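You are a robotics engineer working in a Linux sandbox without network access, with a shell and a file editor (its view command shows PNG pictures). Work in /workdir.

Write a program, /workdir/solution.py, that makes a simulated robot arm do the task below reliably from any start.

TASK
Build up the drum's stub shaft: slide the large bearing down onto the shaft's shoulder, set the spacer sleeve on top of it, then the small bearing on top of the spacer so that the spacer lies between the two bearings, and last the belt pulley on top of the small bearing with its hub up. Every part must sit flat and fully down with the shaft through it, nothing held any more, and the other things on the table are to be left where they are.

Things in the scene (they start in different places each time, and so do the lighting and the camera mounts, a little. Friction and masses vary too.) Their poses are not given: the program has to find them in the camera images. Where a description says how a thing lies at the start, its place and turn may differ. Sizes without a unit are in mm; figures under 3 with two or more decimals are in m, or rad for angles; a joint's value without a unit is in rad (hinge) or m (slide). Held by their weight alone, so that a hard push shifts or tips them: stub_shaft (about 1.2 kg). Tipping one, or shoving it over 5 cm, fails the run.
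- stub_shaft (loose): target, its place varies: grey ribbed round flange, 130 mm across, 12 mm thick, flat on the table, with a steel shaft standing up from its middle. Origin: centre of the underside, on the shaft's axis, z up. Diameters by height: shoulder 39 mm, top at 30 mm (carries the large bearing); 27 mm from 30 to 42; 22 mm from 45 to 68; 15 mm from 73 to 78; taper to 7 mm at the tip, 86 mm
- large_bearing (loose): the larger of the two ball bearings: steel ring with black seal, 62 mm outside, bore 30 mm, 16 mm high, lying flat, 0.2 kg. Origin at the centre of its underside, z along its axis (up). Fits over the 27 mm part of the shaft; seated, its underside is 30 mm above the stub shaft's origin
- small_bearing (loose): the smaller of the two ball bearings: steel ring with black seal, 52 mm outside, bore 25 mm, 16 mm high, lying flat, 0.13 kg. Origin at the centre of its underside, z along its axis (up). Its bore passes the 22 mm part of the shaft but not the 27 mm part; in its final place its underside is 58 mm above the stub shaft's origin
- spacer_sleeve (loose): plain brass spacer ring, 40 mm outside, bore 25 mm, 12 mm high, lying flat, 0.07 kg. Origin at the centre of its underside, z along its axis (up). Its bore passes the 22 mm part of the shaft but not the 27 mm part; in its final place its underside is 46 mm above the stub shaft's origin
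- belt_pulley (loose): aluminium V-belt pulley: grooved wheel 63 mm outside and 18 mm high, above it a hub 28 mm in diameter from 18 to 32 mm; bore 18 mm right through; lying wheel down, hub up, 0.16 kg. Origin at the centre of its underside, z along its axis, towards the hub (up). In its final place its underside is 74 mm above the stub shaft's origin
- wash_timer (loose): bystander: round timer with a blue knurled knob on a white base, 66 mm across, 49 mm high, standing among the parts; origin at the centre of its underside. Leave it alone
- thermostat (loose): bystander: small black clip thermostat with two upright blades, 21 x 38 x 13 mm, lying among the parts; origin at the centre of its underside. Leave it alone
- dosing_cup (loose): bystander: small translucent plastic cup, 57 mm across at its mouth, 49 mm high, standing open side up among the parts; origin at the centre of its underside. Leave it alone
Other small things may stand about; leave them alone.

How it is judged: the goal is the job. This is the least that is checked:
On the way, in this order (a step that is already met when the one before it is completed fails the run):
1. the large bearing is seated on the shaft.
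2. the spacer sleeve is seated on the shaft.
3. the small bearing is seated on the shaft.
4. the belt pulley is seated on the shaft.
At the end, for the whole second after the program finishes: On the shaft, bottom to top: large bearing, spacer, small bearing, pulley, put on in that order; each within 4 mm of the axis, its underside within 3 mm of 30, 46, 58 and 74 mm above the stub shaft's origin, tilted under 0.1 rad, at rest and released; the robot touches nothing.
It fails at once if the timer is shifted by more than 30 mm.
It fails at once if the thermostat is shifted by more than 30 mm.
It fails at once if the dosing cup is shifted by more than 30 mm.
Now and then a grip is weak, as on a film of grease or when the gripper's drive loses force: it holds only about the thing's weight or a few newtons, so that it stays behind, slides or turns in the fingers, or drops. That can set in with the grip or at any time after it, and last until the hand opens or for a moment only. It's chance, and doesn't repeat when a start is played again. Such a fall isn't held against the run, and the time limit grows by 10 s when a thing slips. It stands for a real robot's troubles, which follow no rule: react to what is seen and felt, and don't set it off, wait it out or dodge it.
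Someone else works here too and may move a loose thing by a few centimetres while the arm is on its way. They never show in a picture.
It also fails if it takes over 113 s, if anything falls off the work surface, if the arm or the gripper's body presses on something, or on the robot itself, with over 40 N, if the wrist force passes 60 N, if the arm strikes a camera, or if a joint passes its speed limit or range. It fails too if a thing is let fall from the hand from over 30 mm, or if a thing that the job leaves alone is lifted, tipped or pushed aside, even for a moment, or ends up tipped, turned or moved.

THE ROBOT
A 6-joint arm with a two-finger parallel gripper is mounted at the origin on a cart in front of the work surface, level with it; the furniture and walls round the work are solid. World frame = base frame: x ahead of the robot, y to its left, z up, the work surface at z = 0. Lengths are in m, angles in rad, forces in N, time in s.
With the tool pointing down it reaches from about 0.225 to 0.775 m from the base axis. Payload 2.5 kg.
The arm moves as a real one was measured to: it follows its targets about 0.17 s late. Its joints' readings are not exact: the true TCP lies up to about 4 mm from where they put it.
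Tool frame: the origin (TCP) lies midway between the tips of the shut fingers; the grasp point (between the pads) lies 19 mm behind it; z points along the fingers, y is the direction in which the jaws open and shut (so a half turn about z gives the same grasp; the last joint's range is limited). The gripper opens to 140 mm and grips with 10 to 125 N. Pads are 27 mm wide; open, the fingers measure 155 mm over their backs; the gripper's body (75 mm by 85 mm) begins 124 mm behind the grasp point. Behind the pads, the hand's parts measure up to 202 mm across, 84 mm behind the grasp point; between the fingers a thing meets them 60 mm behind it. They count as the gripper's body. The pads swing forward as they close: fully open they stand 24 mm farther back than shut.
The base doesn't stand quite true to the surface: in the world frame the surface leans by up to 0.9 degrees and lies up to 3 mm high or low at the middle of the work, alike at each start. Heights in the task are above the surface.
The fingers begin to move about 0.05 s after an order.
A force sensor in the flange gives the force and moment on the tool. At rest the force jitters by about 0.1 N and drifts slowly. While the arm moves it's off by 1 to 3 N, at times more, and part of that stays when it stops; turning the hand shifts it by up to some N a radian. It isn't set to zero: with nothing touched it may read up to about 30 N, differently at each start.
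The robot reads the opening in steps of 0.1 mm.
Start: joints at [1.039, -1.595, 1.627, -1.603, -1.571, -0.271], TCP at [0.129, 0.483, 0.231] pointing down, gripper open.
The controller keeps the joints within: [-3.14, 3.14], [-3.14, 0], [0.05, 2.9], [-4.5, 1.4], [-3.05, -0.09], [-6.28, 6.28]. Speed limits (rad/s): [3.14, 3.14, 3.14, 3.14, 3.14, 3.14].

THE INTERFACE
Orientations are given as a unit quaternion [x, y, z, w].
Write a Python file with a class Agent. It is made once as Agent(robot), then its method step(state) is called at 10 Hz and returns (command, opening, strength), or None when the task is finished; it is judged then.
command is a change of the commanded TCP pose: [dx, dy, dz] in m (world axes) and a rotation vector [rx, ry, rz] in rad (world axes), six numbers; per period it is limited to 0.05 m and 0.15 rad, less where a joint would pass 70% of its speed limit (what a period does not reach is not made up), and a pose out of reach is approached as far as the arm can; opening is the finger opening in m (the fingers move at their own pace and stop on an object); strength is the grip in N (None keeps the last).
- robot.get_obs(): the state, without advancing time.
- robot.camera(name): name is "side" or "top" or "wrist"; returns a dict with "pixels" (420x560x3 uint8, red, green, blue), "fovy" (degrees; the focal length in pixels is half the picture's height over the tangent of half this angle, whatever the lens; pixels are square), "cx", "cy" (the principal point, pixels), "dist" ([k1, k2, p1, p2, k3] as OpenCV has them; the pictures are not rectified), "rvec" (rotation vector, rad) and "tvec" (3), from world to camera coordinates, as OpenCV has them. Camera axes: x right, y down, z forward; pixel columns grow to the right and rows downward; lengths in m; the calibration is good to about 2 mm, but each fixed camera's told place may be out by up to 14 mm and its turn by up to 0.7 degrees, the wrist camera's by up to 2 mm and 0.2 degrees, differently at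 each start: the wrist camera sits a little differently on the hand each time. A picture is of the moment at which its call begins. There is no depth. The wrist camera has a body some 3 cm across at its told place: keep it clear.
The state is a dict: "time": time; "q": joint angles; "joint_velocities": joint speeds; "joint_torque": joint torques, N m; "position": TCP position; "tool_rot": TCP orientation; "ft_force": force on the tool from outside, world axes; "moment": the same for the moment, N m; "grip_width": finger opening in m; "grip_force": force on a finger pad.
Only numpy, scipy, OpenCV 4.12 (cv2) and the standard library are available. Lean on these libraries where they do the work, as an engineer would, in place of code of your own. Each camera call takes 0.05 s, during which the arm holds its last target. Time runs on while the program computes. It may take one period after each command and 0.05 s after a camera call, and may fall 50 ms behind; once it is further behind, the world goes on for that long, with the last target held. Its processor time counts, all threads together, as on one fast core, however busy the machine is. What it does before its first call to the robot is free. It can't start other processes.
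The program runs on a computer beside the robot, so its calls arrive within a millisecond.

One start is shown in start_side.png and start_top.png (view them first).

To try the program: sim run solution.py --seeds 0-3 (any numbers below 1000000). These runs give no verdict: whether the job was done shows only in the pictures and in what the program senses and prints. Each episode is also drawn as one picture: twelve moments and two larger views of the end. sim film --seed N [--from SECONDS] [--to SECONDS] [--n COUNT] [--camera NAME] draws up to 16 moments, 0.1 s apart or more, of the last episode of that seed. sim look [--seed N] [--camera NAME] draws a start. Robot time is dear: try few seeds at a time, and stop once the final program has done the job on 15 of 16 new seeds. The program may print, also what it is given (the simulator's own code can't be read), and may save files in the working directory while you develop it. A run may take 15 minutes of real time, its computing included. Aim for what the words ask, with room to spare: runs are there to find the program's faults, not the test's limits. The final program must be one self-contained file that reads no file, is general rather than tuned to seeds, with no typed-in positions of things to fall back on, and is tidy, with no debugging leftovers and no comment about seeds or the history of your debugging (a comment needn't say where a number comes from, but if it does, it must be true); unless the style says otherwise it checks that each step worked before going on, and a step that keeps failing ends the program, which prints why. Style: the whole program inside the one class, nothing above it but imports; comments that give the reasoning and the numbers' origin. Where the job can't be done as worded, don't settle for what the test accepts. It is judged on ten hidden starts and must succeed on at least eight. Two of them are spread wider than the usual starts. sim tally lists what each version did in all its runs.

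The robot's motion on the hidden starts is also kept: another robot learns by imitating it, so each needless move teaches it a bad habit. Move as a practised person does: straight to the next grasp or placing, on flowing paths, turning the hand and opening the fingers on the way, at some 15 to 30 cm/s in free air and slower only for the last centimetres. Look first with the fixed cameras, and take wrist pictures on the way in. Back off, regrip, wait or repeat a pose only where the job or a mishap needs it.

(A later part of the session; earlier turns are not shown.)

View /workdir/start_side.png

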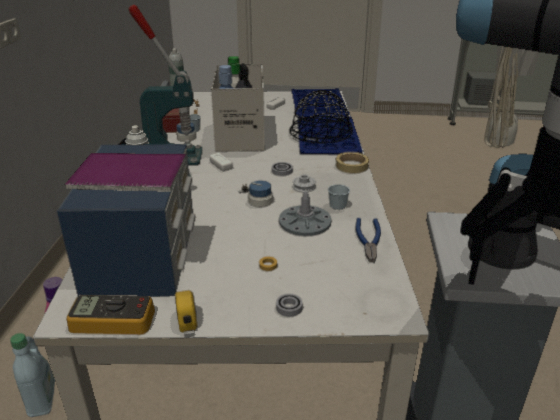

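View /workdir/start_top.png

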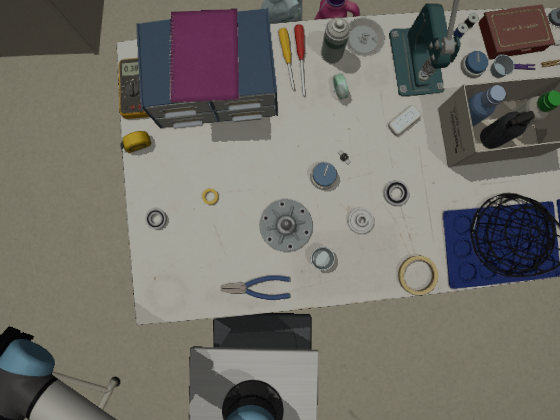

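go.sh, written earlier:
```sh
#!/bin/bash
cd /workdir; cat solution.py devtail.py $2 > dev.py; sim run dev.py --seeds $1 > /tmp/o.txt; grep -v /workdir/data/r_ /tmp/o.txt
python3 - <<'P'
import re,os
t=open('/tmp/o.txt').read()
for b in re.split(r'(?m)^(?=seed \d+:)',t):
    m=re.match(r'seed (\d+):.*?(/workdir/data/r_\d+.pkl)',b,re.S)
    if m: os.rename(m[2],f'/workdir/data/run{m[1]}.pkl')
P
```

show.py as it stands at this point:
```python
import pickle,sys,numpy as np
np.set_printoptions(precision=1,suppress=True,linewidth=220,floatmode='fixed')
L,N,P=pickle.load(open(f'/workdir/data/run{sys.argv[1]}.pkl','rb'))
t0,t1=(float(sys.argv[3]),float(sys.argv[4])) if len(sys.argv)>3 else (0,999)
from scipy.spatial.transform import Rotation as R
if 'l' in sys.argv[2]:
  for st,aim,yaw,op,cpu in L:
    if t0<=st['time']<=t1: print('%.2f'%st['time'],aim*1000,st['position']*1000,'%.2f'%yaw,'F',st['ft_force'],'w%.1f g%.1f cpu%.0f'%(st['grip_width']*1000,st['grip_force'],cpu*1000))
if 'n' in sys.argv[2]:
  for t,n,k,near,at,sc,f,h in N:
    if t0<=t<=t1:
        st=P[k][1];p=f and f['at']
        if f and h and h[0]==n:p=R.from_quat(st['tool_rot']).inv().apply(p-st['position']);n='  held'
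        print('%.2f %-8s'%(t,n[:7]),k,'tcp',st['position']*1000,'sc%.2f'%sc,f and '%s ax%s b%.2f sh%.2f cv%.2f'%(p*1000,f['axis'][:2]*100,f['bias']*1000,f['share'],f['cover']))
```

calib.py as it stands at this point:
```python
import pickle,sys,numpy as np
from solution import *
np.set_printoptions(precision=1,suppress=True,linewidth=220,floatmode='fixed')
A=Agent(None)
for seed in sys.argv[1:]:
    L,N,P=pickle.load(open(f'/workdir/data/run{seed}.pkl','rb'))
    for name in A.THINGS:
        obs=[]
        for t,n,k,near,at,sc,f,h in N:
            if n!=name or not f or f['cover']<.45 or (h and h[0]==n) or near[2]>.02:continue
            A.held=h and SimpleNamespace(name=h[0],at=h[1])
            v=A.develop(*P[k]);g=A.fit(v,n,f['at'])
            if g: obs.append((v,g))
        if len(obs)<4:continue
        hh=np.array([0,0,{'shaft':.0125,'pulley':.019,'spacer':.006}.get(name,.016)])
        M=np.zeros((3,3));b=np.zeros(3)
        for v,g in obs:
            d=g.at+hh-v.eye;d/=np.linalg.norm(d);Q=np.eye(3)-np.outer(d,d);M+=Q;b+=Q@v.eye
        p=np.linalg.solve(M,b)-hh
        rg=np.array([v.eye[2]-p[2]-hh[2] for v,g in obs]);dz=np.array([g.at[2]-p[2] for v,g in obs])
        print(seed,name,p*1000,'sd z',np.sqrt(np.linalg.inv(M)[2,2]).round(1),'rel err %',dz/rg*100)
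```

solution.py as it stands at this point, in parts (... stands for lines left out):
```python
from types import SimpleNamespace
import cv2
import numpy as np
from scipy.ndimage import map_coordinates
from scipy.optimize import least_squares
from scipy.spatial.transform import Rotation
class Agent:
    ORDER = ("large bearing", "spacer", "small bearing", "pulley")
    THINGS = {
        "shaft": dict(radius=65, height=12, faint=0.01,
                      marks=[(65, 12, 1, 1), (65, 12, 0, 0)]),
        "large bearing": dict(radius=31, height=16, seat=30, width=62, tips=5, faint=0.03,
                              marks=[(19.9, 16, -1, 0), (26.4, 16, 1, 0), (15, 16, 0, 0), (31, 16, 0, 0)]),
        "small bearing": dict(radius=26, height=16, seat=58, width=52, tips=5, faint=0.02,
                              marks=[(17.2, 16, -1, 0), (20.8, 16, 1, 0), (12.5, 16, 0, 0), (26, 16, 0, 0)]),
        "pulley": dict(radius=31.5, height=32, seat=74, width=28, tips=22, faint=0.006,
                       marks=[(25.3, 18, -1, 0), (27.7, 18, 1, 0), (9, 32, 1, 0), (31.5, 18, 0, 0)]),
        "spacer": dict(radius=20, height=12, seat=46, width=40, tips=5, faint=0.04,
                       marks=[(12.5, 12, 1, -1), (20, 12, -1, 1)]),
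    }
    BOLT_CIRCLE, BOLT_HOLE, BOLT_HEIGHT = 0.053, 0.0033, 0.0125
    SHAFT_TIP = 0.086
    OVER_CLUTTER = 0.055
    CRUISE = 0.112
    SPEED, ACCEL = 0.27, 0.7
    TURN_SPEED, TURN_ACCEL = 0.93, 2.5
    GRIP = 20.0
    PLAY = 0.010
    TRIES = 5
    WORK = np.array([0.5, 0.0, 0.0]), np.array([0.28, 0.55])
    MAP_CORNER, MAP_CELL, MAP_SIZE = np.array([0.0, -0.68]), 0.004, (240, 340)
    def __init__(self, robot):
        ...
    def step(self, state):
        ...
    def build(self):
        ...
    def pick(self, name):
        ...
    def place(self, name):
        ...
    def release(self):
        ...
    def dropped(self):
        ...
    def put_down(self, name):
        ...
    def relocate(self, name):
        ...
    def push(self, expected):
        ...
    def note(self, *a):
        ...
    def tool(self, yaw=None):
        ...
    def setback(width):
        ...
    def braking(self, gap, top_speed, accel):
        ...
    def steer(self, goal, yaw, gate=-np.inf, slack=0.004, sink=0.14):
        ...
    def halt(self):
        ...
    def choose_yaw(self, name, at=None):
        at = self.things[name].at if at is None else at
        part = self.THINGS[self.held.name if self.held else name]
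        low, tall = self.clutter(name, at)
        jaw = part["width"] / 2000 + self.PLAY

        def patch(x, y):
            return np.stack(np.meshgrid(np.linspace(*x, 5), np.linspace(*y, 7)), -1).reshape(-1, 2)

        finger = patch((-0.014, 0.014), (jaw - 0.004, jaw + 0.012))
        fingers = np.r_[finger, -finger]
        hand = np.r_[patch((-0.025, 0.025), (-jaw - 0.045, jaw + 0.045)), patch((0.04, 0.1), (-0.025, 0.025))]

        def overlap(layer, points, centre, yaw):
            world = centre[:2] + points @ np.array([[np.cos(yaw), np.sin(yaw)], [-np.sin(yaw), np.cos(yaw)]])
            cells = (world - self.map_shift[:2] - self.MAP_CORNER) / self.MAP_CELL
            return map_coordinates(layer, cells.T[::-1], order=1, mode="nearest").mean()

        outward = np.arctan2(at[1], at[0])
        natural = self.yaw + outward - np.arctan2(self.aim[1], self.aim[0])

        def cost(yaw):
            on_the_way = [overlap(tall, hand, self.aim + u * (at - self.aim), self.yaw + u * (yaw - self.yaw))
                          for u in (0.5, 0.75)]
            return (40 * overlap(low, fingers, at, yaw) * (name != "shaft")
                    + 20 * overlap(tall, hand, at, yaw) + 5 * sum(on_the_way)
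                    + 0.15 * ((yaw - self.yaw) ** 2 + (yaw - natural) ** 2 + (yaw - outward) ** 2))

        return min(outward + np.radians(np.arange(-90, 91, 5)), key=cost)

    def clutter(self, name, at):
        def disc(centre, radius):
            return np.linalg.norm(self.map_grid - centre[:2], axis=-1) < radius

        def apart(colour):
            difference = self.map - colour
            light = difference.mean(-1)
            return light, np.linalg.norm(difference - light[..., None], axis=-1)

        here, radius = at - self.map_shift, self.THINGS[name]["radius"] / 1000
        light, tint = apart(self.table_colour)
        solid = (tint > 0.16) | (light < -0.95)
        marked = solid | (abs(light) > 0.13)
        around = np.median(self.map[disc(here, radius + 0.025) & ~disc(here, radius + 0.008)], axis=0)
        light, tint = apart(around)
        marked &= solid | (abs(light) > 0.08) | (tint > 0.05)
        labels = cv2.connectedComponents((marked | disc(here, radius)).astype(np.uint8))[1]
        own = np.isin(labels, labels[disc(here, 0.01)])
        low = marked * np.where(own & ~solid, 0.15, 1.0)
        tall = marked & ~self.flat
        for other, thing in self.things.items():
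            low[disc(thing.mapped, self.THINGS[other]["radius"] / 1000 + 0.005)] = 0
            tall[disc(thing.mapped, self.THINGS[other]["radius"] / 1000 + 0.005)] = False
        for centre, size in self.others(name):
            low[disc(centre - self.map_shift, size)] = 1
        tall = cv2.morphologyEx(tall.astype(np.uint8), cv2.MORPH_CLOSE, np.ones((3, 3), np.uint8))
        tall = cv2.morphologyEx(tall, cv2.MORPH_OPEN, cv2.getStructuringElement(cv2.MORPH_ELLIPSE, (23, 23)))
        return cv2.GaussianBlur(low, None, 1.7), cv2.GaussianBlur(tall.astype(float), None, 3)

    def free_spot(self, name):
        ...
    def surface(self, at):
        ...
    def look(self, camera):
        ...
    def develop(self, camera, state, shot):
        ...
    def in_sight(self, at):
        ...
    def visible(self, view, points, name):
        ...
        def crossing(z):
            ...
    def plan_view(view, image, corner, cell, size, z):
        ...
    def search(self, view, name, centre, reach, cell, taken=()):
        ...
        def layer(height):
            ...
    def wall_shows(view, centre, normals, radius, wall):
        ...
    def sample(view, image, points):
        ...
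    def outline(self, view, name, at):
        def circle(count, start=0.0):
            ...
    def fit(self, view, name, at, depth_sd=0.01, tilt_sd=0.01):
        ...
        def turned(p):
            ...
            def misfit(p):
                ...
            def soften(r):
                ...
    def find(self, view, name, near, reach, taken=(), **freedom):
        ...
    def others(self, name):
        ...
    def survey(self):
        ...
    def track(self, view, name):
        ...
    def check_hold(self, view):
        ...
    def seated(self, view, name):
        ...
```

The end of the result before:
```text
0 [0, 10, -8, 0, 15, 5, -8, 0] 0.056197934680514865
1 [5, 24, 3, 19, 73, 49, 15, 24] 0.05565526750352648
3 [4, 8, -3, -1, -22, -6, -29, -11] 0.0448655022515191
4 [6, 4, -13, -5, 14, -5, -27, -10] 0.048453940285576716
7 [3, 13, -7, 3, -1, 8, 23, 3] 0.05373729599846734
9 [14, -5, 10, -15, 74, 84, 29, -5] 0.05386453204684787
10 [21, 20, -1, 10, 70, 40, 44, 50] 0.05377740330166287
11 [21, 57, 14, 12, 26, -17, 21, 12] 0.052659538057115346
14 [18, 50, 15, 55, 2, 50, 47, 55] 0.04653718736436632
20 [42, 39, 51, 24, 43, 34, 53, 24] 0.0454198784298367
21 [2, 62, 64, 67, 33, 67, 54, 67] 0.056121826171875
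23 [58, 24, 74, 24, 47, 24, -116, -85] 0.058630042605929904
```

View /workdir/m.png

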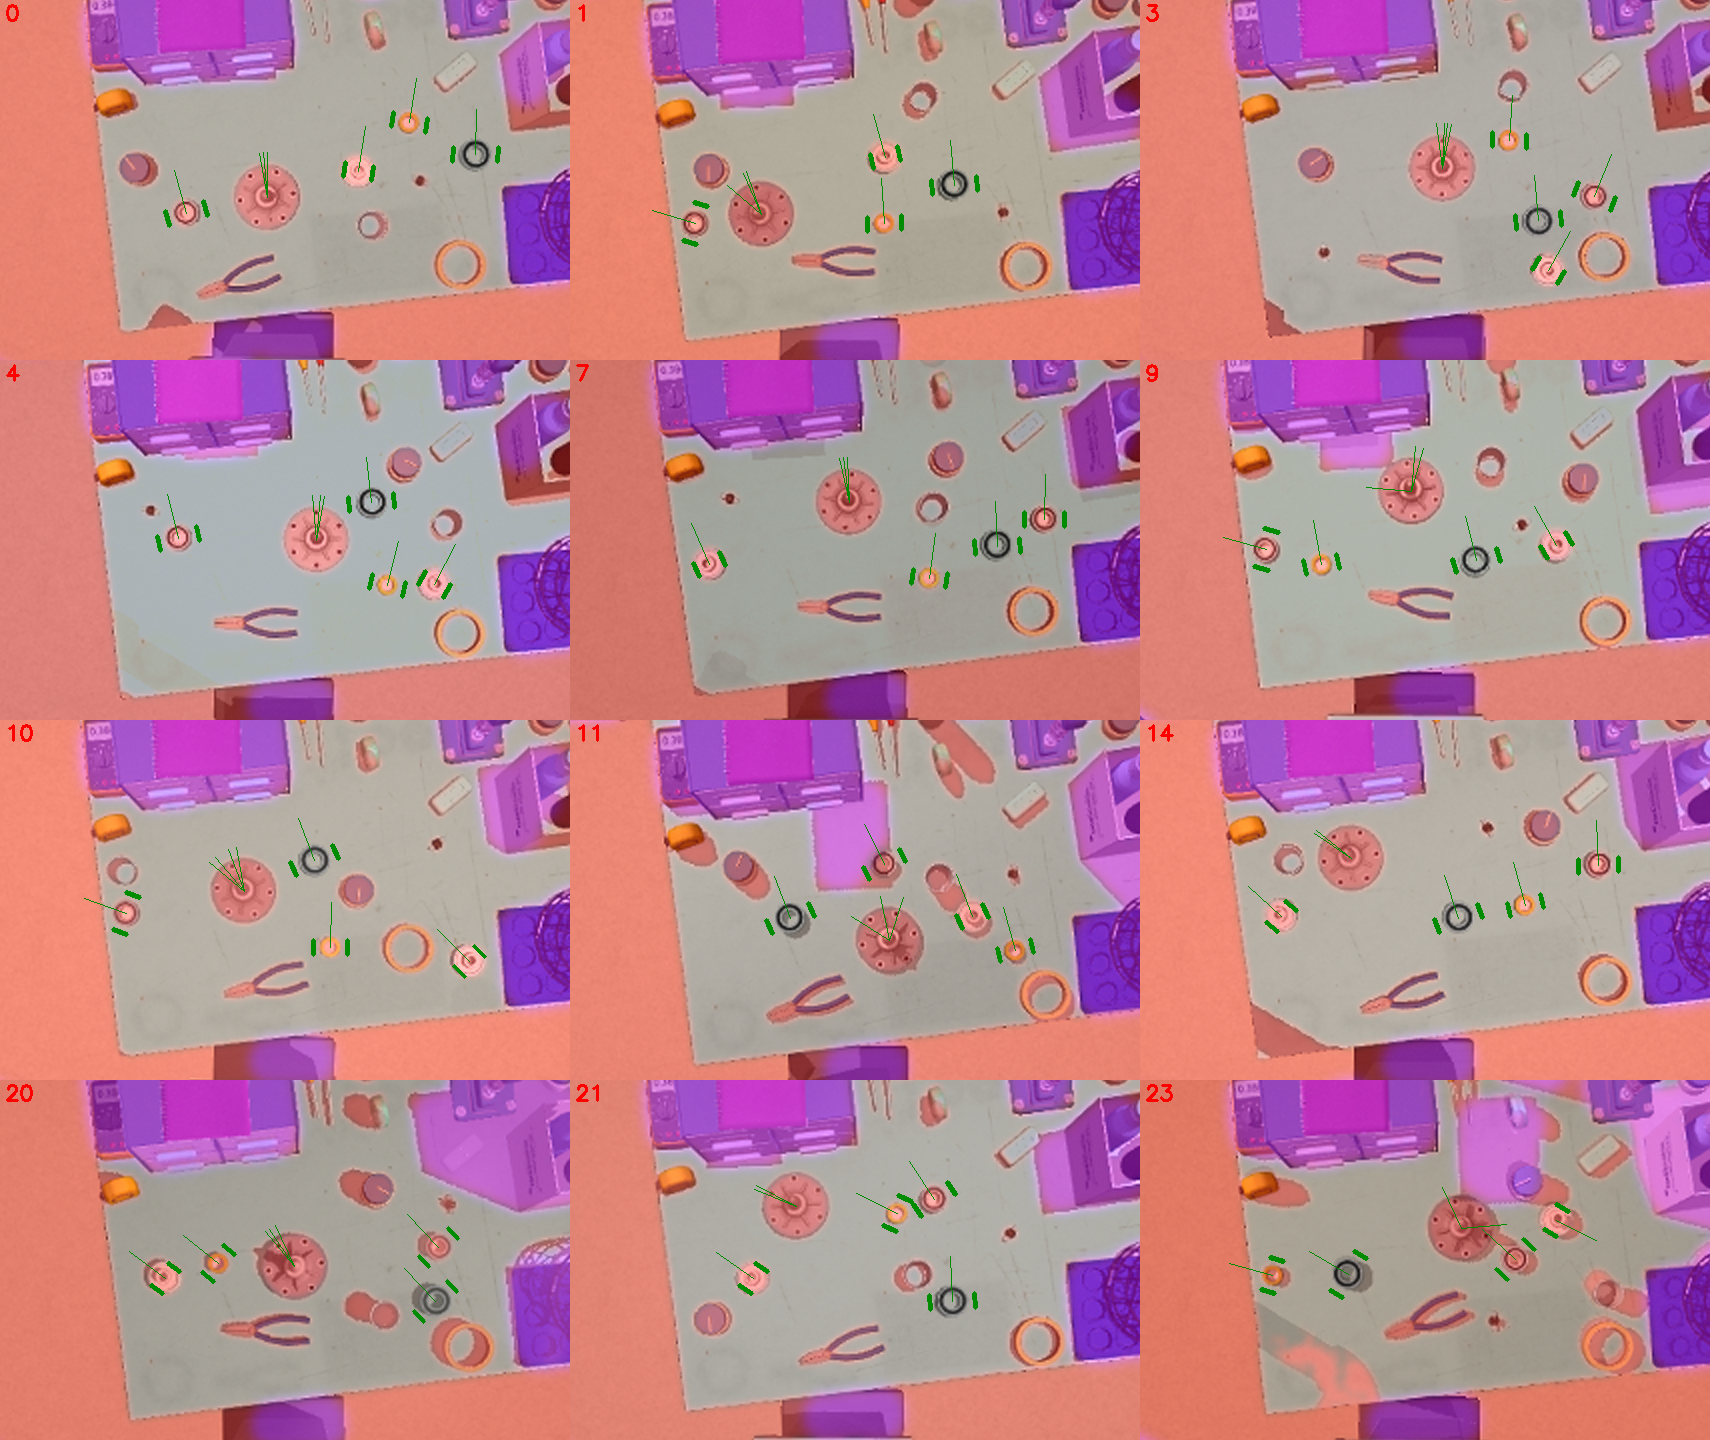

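```bash
cd /workdir; python3 - <<'E'
import pickle,cv2,numpy as np
d=pickle.load(open('data/start0.pkl','rb'))
cv2.imwrite('m.png',cv2.resize(np.vstack([d['top']['pixels'][:210],d['side']['pixels'][40:320]])[...,::-1],None,fx=3,fy=3,interpolation=cv2.INTER_CUBIC))
E
```

View /workdir/m.png

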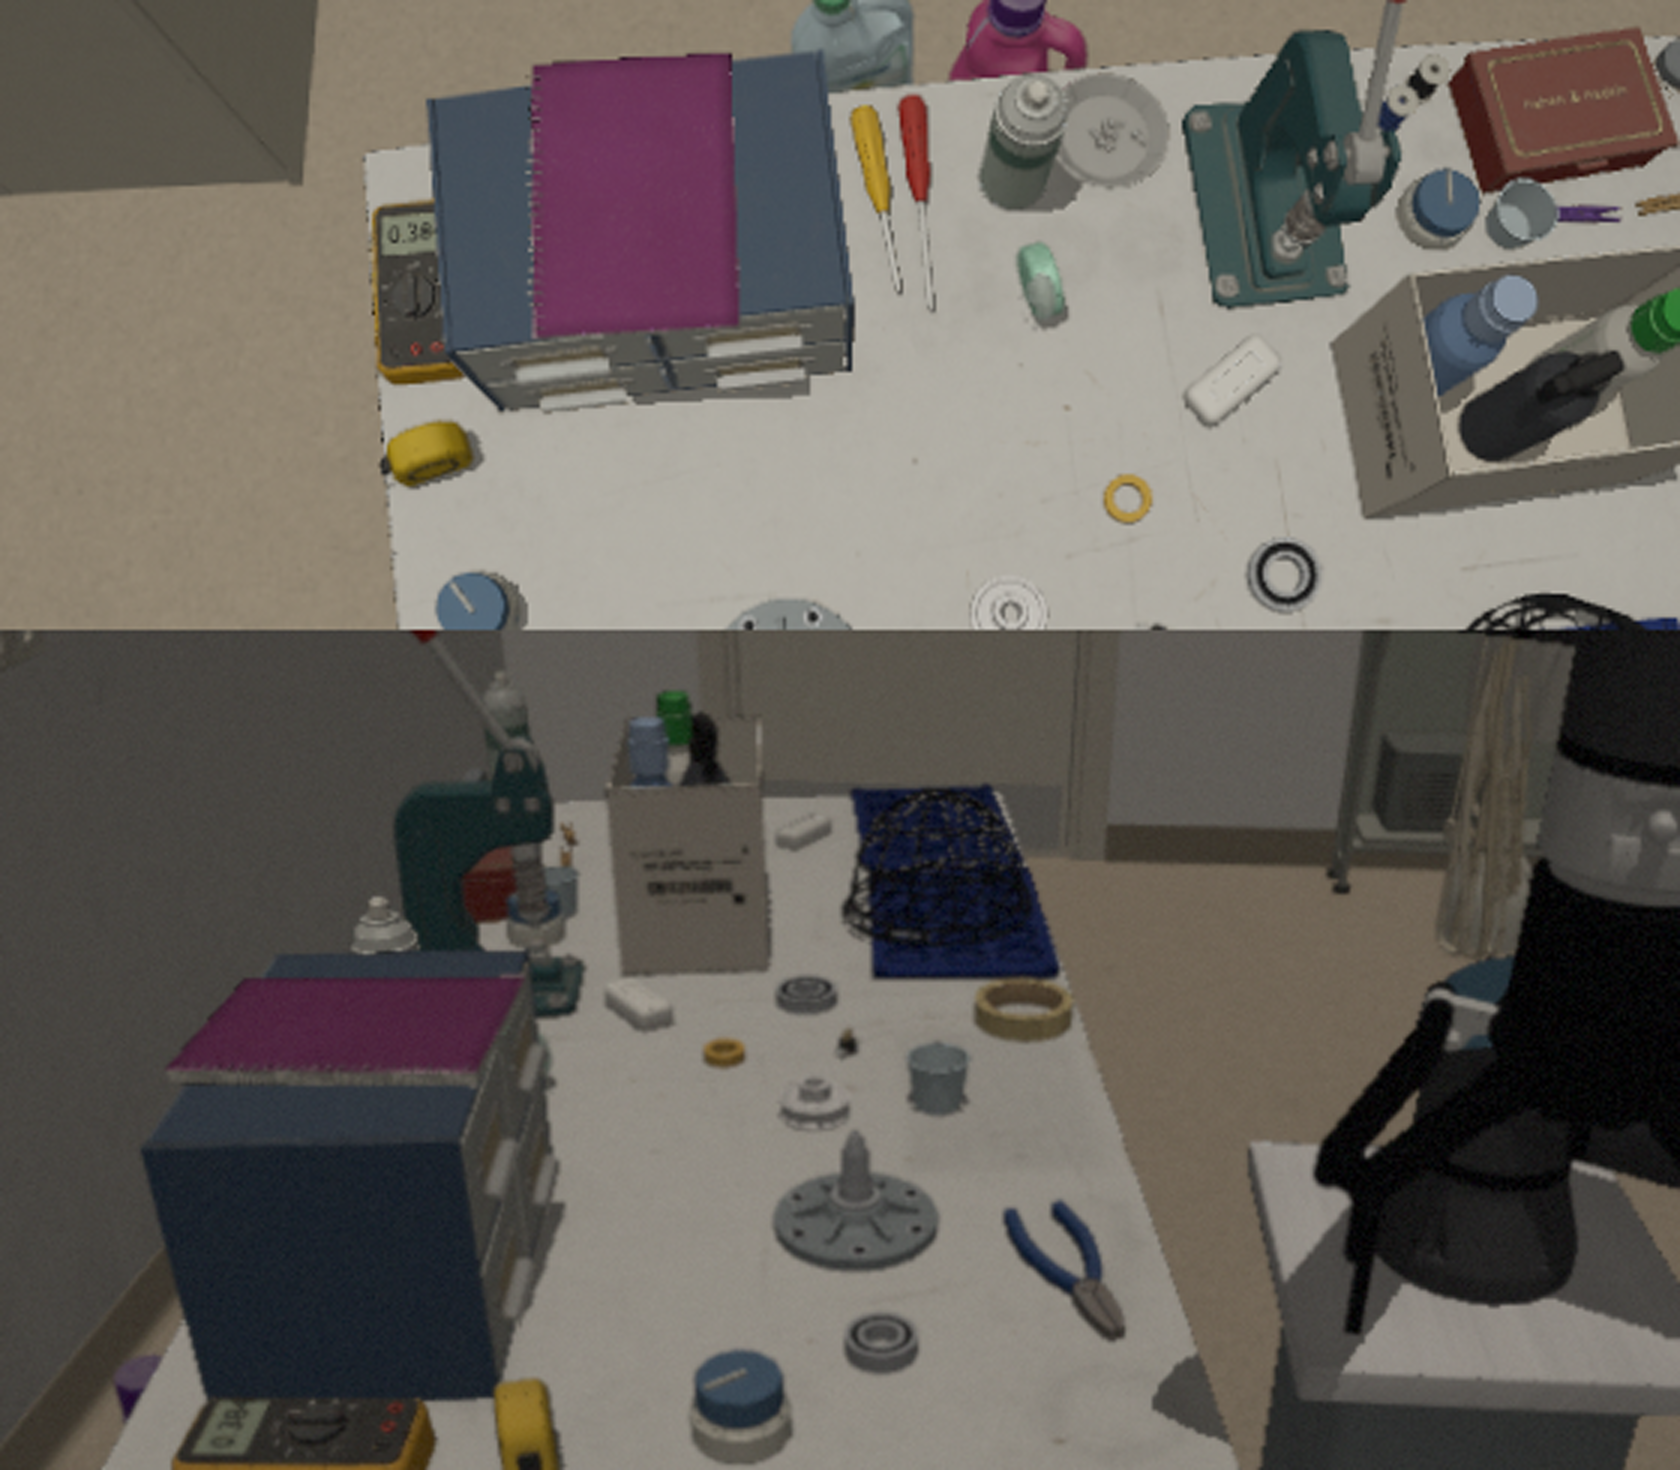

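```bash
cd /workdir; python3 - <<'E'
import pickle
from solution import *
d=pickle.load(open('data/start0.pkl','rb'));A=Agent(None)
T,S=A.develop('top',d['st'],d['top']),A.develop('side',d['st'],d['side'])
def tri(a,b):
    a=np.array(a)/3-1/3;b=(np.array(b)-[0,630])/3+[0,40]-1/3
    r=least_squares(lambda p:np.r_[cv2.projectPoints(p[None],T.rvec,T.tvec,T.K,T.dist)[0].ravel()-a,cv2.projectPoints(p[None],S.rvec,S.tvec,S.K,S.dist)[0].ravel()-b],np.array([.6,0,.1]));print(r.x.round(3),r.fun.round(1))
tri((449,349),(457,1140));tri((502,408),(492,1395));tri((852,303),(528,955));tri((1447,477),(762,785));tri((1367,516),(768,968))
E
```

```text
[0.705 0.248 0.189] [ 1.   4.3 -3.6 -0.7]
[ 0.706  0.249 -0.01 ] [ 0.7  3.8 -3.  -0.5]
[ 0.742 -0.048  0.185] [ 0.6  2.9 -3.  -0.6]
[ 0.619 -0.492  0.184] [ 0.1  1.  -1.4 -0.1]
[ 0.62  -0.498 -0.02 ] [ 0.1  1.2 -1.5 -0.2]
```

```bash
cd /workdir; python3 - <<'E'
s=open('solution.py').read()
s=s.replace('''        hand = np.r_[patch((-0.025, 0.025), (-jaw - 0.045, jaw + 0.045)), patch((0.04, 0.1), (-0.025, 0.025))]
''','''        hand = patch((-0.025, 0.025), (-jaw - 0.045, jaw + 0.045))
        camera = patch((0.06, 0.1), (-0.02, 0.02))
''')
s=s.replace('''            return (40 * overlap(low, fingers, at, yaw) * (name != "shaft")
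''','''            return ((40 * overlap(low, fingers, at, yaw) + 2 * overlap(tall, camera, at, yaw)) * (name != "shaft")
''')
s=s.replace('''        labels = cv2.connectedComponents((marked''','''        floor = cv2.morphologyEx((marked & self.flat).astype(np.uint8), cv2.MORPH_OPEN, np.ones((9, 9), np.uint8))
        marked &= cv2.dilate(floor, np.ones((7, 7), np.uint8)) == 0
        labels = cv2.connectedComponents((marked''')
open('solution.py','w').write(s)
E
./go.sh 0-3
```

```text
seed 0: stopped at 29.79 s: the program stopped with an error, or used up its computing time (29.79 s, 0.64 s of it while the program computed)
  peaks (forces smoothed over 0.04 s; joint_speed as a share of its limit): {'wrist_N': 14.85, 'joint_speed': 0.27}
  printed:
    Traceback (most recent call last):
      File "/workdir/dev.py", line 624, in step
        _pk.dump((s.L,s.N,s.P),open(s.fn,'wb'));print(s.fn);return None
        ~~~~~~~~^^^^^^^^^^^^^^^^^^^^^^^^^^^^^^^
    OSError: [Errno 27] File too large
    5.9 s, large bearing: it slipped out of the fingers
    6.03 seat large bearing None None
    11.84 contact large bearing -3.0 9.4 [-2.3  0.5  9.4]
    11.94 seat large bearing [ 0.2 -0.1 -3. ] [ 0.014 -0.019]
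    19.09 contact spacer -2.7 8.4 [-2.3  0.2  8.4]
    19.19 seat spacer [3.7 0.2 5.2] [-0.071 -0.017]
    19.2 s, spacer: it did not go fully down
    19.34 seat spacer [3.2 0.1 4.3] [-0.053 -0.012]
    19.49 seat spacer [2.9 0.3 4.2] [-0.034 -0.021]
    19.64 seat spacer [2.9 0.3 4.9] [-0.042 -0.006]
    19.79 seat spacer [2.  0.4 3.3] [-0.011  0.007]
    24.24 contact small bearing 0.9 13.3 [-1.6 -1.7 13.3]
    24.34 seat small bearing [ 0.6 -0.1  1.3] [ 0.014 -0.016]
    29.04 contact pulley -0.4 8.4 [-1.6  0.7  8.4]
    29.14 seat pulley [ 0.4 -0.3  0.1] [-0.018  0.015]
seed 1: ran (27.64 s, 0.39 s of it while the program computed)
  peaks (forces smoothed over 0.04 s; joint_speed as a share of its limit): {'wrist_N': 19.92, 'joint_speed': 0.26}
  printed:
    8.84 contact large bearing -2.9 12.3 [-2.7  0.3 12.3]
    8.94 seat large bearing [ 0.4  0.1 -2.8] [-0.006  0.003]
    15.64 contact spacer -3.6 -0.3 [-4.3 -1.7 -0.3]
    15.74 seat spacer [ 1.1  0.1 -0.8] [0.004 0.008]
    20.24 contact small bearing 1.1 15.6 [-4.1 -1.1 15.6]
    20.34 seat small bearing [0.7 0.1 1.4] [-0.013 -0.004]
    25.59 contact pulley 0.1 18.9 [-5.5  0.4 18.9]
    25.69 seat pulley [ 0.9 -0.6  0.1] [-0.014  0.004]
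seed 2: ran (28.42 s, 0.42 s of it while the program computed)
  peaks (forces smoothed over 0.04 s; joint_speed as a share of its limit): {'wrist_N': 12.17, 'joint_speed': 0.26}; upsets: ['large_bearing was moved 19 mm at 3.7 s']
  printed:
    9.28 contact large bearing -2.8 13.2 [-2.8  0.8 13.2]
    9.38 seat large bearing [ 0.4 -0.2 -2.4] [0.004 0.015]
    16.32 contact spacer -3.6 1.2 [-1.2 -0.   1.2]
    16.43 seat spacer [2.1 0.1 1.7] [-0.008  0.002]
    21.07 contact small bearing 1.5 3.7 [-0.1  1.7  3.7]
    21.18 seat small bearing [ 0.1 -0.   1.4] [ 0.016 -0.015]
    26.38 contact pulley 0.2 11.7 [-3.4 -0.3 11.7]
    26.48 seat pulley [0.4 0.2 0. ] [-0.021  0.005]
seed 3: ran (29.01 s, 0.56 s of it while the program computed)
  peaks (forces smoothed over 0.04 s; joint_speed as a share of its limit): {'wrist_N': 11.23, 'joint_speed': 0.29}; upsets: ['large_bearing was moved 25 mm at 2.9 s']
  printed:
    8.21 contact large bearing -3.1 10.2 [-2.3  0.7 10.2]
    8.31 seat large bearing [ 0.3 -0.  -3.1] [-0.004 -0.007]
    13.61 contact spacer -3.3 5.1 [-0.8  0.9  5.1]
    13.71 seat spacer [2.8 0.1 3.2] [ 0.01  -0.001]
    16.8 s, small bearing: it slipped out of the fingers
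    16.86 seat small bearing None None
    21.46 contact small bearing 0.9 11.2 [-1.5  0.6 11.2]
    21.56 seat small bearing [ 0.5 -0.3  1.2] [-0.005  0.004]
    26.96 contact pulley -0.5 9.7 [-1.1  0.5  9.7]
    27.06 seat pulley [ 0.7 -0.3  0.6] [-0.018  0.005]
seed 0 drawn, picture: /workdir/pics/film_36_0.png
seed 1 drawn, picture: /workdir/pics/film_36_1.png
seed 2 drawn, picture: /workdir/pics/film_36_2.png
seed 3 drawn, picture: /workdir/pics/film_36_3.png
4 run
```

```bash
cd /workdir; python3 - <<'E'
s=open('devtail.py').read()
s=s.replace("_pk.dump((s.L,s.N,s.P),","_pk.dump((s.L,s.N,[(a,b,dict(c,pixels=cv2.imencode('.png',c['pixels'])[1])) for a,b,c in s.P[:230]]),")
open('devtail.py','w').write(s)
open('ld.py','w').write('''import pickle,cv2
def load(seed):
    L,N,P=pickle.load(open(f'/workdir/data/run{seed}.pkl','rb'))
    for a,b,c in P:
        if c['pixels'].ndim<3:c['pixels']=cv2.imdecode(c['pixels'],1)
    return L,[n for n in N if n[2]<len(P)],P
''')
for f in('show.py','calib.py'):
    s=open(f).read()
    s=s.replace("pickle.load(open(f'/workdir/data/run{sys.argv[1]}.pkl','rb'))","load(sys.argv[1])").replace("pickle.load(open(f'/workdir/data/run{seed}.pkl','rb'))","load(seed)")
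    open(f,'w').write('from ld import load\n'+s)
E
rm -f data/r_*; python3 show.py 3 ln 15.6 18.6; python3 calib.py 1 2 3; for s in 1 2 3; do python3 show.py $s l | grep -v g0.0 | awk '{for(i=1;i<=NF;i++) if($i~/^w/) printf "%s ",$i}' | tr ' ' '\n' | uniq -c | tr '\n' ' '; echo; done
```

View /workdir/pics/film_36_3.png

```text
15.61 [ 484.7 -352.7   30.0] [ 485.5 -341.8   74.9] -0.80 F [ 2.3 -1.5  1.2] w72.0 g0.0 cpu34
15.76 [ 484.8 -353.0   16.6] [ 484.8 -350.2   54.4] -0.80 F [ 3.0 -2.4  0.5] w72.0 g0.0 cpu31
15.91 [ 484.9 -353.2    9.6] [ 484.7 -352.3   34.9] -0.80 F [ 2.6 -1.8  0.3] w72.0 g0.0 cpu24
16.06 [ 484.8 -353.4    9.1] [ 484.7 -352.8   20.5] -0.80 F [ 1.5 -2.2 -0.6] w72.0 g0.0 cpu23
16.21 [ 484.9 -353.6    9.0] [ 484.8 -353.1   12.0] -0.80 F [ 2.5 -2.1  0.4] w72.0 g0.0 cpu24
16.36 [ 484.9 -353.6    9.0] [ 484.8 -353.3    9.6] -0.80 F [ 2.1 -2.2  0.7] w62.0 g0.0 cpu0
16.46 [ 484.9 -353.6   16.0] [ 485.0 -353.7    9.6] -0.80 F [ 0.8 -0.5  7.1] w50.8 g19.4 cpu49
16.56 [ 484.9 -353.6   30.0] [ 484.9 -353.6    9.9] -0.80 F [ 1.6 -2.0 -1.8] w50.7 g20.0 cpu0
16.66 [ 484.9 -353.6   48.0] [ 484.7 -353.3   13.8] -0.80 F [ 1.7 -2.1 -2.4] w49.0 g22.1 cpu0
16.76 [ 484.8 -353.5   31.0] [ 484.8 -353.5   24.0] -0.80 F [ 2.1 -2.0 -1.1] w40.4 g0.0 cpu0
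16.86 [ 484.8 -353.5   57.3] [ 485.3 -354.0   36.4] -0.80 F [ 1.8 -1.4  2.3] w49.9 g0.0 cpu196
17.06 [ 484.7 -353.0   67.8] [ 484.5 -353.2   34.3] -0.86 F [ 2.7 -1.3 -2.0] w71.9 g0.0 cpu22
17.21 [ 484.7 -352.9   62.5] [ 484.9 -353.6   51.5] -0.94 F [ 2.9 -2.1 -0.1] w72.0 g0.0 cpu20
17.36 [ 484.7 -352.8   41.5] [ 485.0 -353.4   63.6] -0.98 F [ 1.8 -2.2  1.2] w72.0 g0.0 cpu26
17.51 [ 484.8 -352.7   24.2] [ 484.9 -353.2   61.6] -0.98 F [ 2.5 -2.3  0.8] w72.0 g0.0 cpu20
17.66 [ 484.8 -352.8   13.1] [ 484.8 -353.0   45.6] -0.98 F [ 2.4 -2.9  0.9] w72.0 g0.0 cpu22
17.81 [ 484.8 -352.9    8.9] [ 484.8 -352.8   28.6] -0.98 F [ 2.0 -1.3  1.0] w72.0 g0.0 cpu22
17.96 [ 484.8 -353.0    8.9] [ 484.7 -352.7   16.5] -0.98 F [ 1.8 -2.0  0.8] w72.0 g0.0 cpu31
18.11 [ 484.8 -353.1    8.9] [ 484.7 -352.8   10.6] -0.98 F [ 1.7 -2.7  0.2] w72.0 g0.0 cpu26
18.26 [ 484.8 -353.1    8.9] [ 484.8 -353.0    9.2] -0.98 F [ 2.7 -2.4  0.7] w62.0 g0.0 cpu0
18.36 [ 484.8 -353.1   15.9] [ 484.9 -353.2    9.3] -0.98 F [ 2.1 -1.1  5.5] w50.5 g19.6 cpu43
18.46 [ 484.8 -353.1   29.9] [ 484.8 -353.1    9.6] -0.98 F [ 2.9 -2.2 -1.8] w50.4 g20.0 cpu0
18.56 [ 484.8 -353.1   47.9] [ 484.6 -352.9   13.7] -0.98 F [ 2.6 -1.6 -2.8] w50.4 g20.0 cpu0
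15.61 small b  49 tcp [ 485.5 -341.8   74.9] sc0.87 [ 484.9 -353.0    6.6] ax[-0.1  0.1] b0.21 sh1.00 cv1.00
15.76 small b  50 tcp [ 484.8 -350.2   54.4] sc0.89 [ 484.8 -353.2    6.2] ax[-0.1 -0.2] b0.21 sh0.99 cv0.99
15.91 small b  51 tcp [ 484.7 -352.3   34.9] sc0.90 [ 484.9 -353.5    6.2] ax[-0.2  0.2] b0.19 sh1.00 cv1.00
16.06 small b  52 tcp [ 484.7 -352.8   20.5] sc0.90 [ 484.8 -353.5    6.0] ax[-0.1 -0.1] b0.19 sh1.00 cv1.00
16.21 small b  53 tcp [ 484.8 -353.1   12.0] sc0.90 [ 484.9 -353.7    6.1] ax[-0.2  0.1] b0.18 sh1.00 cv1.00
16.86 small b  54 tcp [ 485.3 -354.0   36.4] sc0.00 None
16.86 small b  54 tcp [ 485.3 -354.0   36.4] sc0.91 [ 484.9 -353.2    6.4] ax[-1.0  0.8] b0.20 sh1.00 cv1.00
16.91 small b  55 tcp [ 485.4 -354.2   37.3] sc0.90 [ 484.7 -353.0    6.0] ax[-0.1 -0.0] b0.21 sh0.99 cv0.99
17.06 small b  56 tcp [ 484.5 -353.2   34.3] sc0.90 [ 484.7 -353.1    6.1] ax[-0.1 -0.1] b0.21 sh1.00 cv1.00
17.21 small b  57 tcp [ 484.9 -353.6   51.5] sc0.89 [ 484.8 -352.9    6.5] ax[-0.1 -0.3] b0.18 sh1.00 cv1.00
17.36 small b  58 tcp [ 485.0 -353.4   63.6] sc0.89 [ 484.7 -352.6    6.1] ax[ 0.0 -0.0] b0.17 sh1.00 cv1.00
17.51 small b  59 tcp [ 484.9 -353.2   61.6] sc0.90 [ 484.9 -352.8    6.7] ax[-0.0 -0.0] b0.18 sh1.00 cv1.00
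17.66 small b  60 tcp [ 484.8 -353.0   45.6] sc0.89 [ 484.7 -352.8    6.0] ax[-0.1  0.2] b0.21 sh1.00 cv1.00
17.81 small b  61 tcp [ 484.8 -352.8   28.6] sc0.89 [ 484.8 -353.0    6.0] ax[-0.5 -0.1] b0.19 sh1.00 cv1.00
17.96 small b  62 tcp [ 484.7 -352.7   16.5] sc0.91 [ 484.8 -353.1    6.1] ax[-0.2  0.1] b0.21 sh1.00 cv1.00
18.11 small b  63 tcp [ 484.7 -352.8   10.6] sc0.90 [ 484.8 -353.2    6.1] ax[-0.3  0.0] b0.18 sh0.99 cv0.99
1 shaft [456.8 143.7   1.6] sd z 1.0 rel err % [-0.4 -0.4 -0.5 -0.5 -0.5 -0.6 -0.6 -0.7 -0.7 -0.4 -0.5 -0.4 -0.6 -0.6 -0.6 -0.6 -0.6 -0.7 -0.6 -0.6 -0.7 -0.7 -0.7 -0.7 -0.7 -0.7 -0.6 -0.6 -0.6 -0.3 -0.5 -0.5 -0.5]
1 large bearing [ 517.3 -243.1    1.4] sd z 1.4 rel err % [-0.8 -0.8 -0.6 -0.6 -0.5 -0.6 -0.4 -0.4 -0.3 -0.2]
1 small bearing [437.0 275.5   0.8] sd z 1.2 rel err % [ 0.3  0.2  0.4  0.4  0.4  0.1  0.2  0.2 -0.0 -0.2 -0.3 -0.2 -0.3]
1 pulley [ 571.3 -104.3   -0.4] sd z 1.7 rel err % [0.2 0.2 0.2 0.4 0.5 0.4 1.0 0.9 1.2]
1 spacer [ 438.8 -103.2    1.0] sd z 3.9 rel err % [-0.3 -0.2 -1.0 -0.7 -0.5 -0.7 -0.5 -0.6]
2 shaft [535.9   8.2   5.2] sd z 1.0 rel err % [-1.2 -1.3 -1.3 -1.4 -1.4 -1.5 -1.6 -1.6 -1.8 -1.7 -1.3 -1.2 -1.3 -1.4 -1.5 -1.6 -1.6 -1.6 -1.7 -1.5 -1.5 -1.6 -1.6 -1.4 -1.3 -1.3 -1.4 -1.5 -1.5]
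2 large bearing [ 561.9 -360.5   -6.3] sd z 1.5 rel err % [1.8 1.9 2.1 2.0 2.3 2.7 2.8 3.3 3.5 3.8]
2 small bearing [ 568.8 -134.7    3.2] sd z 0.9 rel err % [0.2 0.3 0.4 0.5 0.3 0.2 0.2 0.2 0.4 0.3 0.2 0.2 0.3 0.4]
2 pulley [519.6 269.1   2.0] sd z 1.6 rel err % [-0.8 -1.6 -1.7 -1.7 -1.8 -1.9 -2.0 -1.9 -1.9]
2 spacer [ 472.9 -255.8    5.1] sd z 1.6 rel err % [-3.3 -3.9 -3.0 -0.5 -1.3 -1.8 -1.8 -1.7 -1.7 -1.4 -1.6 -1.7 -1.6 -1.8 -1.6]
3 shaft [540.6 -51.4   4.6] sd z 1.1 rel err % [-0.6 -0.6 -0.7 -0.8 -0.7 -0.8 -0.9 -0.4 -0.6 -0.6 -0.8 -0.8 -0.8 -0.9 -0.8 -0.8 -0.7 -0.4 -0.4 -0.4 -0.5 -0.6 -0.6 -0.7]
3 large bearing [ 421.5 -221.5    0.5] sd z 2.1 rel err % [-0.6 -0.5 -0.6 -0.6 -0.4 -0.3 -0.3 -0.1 -0.1]
3 small bearing [ 484.1 -352.5    3.8] sd z 1.1 rel err % [0.8 0.8 0.9 0.8 0.9 1.0 0.9 1.0 1.0 1.0 0.9 0.9 1.0 1.0 0.9 1.1 0.9 1.0 1.0 1.1]
3 pulley [ 338.0 -259.5    0.3] sd z 2.1 rel err % [ 0.5  0.2  0.3 -0.1  0.7  0.7  0.7  0.8]
3 spacer [ 594.8 -183.8    3.7] sd z 1.1 rel err % [-0.9 -0.9 -1.0 -1.3 -1.2 -1.2 -0.9 -0.4 -0.4 -0.4 -0.5 -0.3 -0.3 -0.3]
      1 w60.8      36 w60.7      34 w37.6       1 w50.5      21 w50.4      27 w25.4 
     36 w60.8      31 w38.6       1 w50.3      21 w50.2      26 w26.6 
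      1 w60.0      29 w59.8      28 w38.5       1 w50.8       1 w50.7       1 w49.0       1 w50.5      28 w50.4      27 w26.0
```

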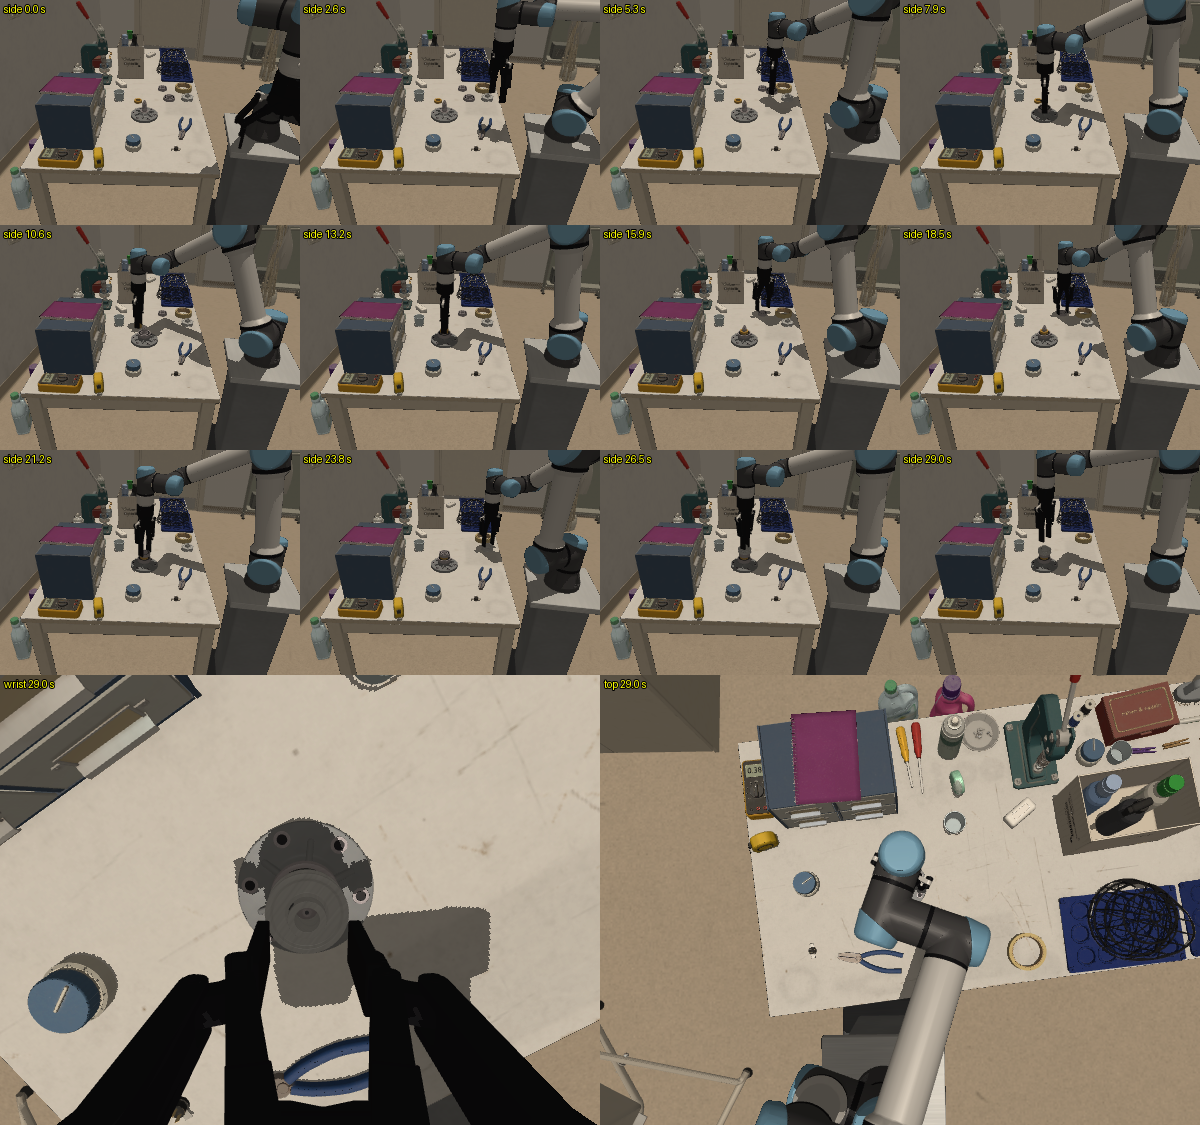

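```bash
cd /workdir; t(){ cat > exp2.py <<E

_B2=Agent
class Agent(_B2):
    GRIP=$1
    def place(s,name):
        g=s.aim.copy();o=[]
        for i in range($2): yield s.steer(g,s.yaw);o.append(round(s.state['grip_width']*1e3,1))
        g[2]+=$3
        for i in range(5): yield s.steer(g,s.yaw);o.append((round(float(s.state['position'][2])*1e3,1),round(s.state['grip_width']*1e3,1),round(float(s.state['ft_force'][2]),1)))
        print('grip $1 wait $2 lift $3',o)
        raise RuntimeError('end')
E
./go.sh 0 exp2.py | grep -E "grip |upset"; }; t 20 0 .1; t 20 3 .1; t 35 0 .1; t 60 0 .1; t 20 0 .025
```

```text
    grip 20 wait 0 lift .1 [(4.3, 59.6, -12.0), (8.4, 59.6, -13.1), (18.5, 59.6, -12.7), (33.5, 59.6, -12.0), (50.6, 59.6, -12.0)]
    grip 20 wait 3 lift .1 [59.6, 59.3, 60.1, (4.4, 60.1, -10.4), (8.7, 60.1, -11.0), (18.8, 58.9, -10.2), (33.8, 50.1, -10.6), (50.9, 50.1, -9.9)]
    grip 35 wait 0 lift .1 [(4.4, 58.7, -12.6), (8.4, 58.7, -12.2), (18.5, 58.7, -13.1), (33.4, 58.7, -12.4), (50.5, 58.7, -11.7)]
    grip 60 wait 0 lift .1 [(4.6, 57.3, -11.7), (8.4, 57.3, -13.0), (18.5, 57.3, -12.3), (33.4, 57.3, -12.2), (50.5, 57.3, -11.8)]
    grip 20 wait 0 lift .025 [(4.4, 59.6, -11.7), (8.2, 59.6, -12.6), (16.1, 59.6, -11.9), (23.3, 59.6, -11.3), (26.9, 59.6, -12.0)]
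```

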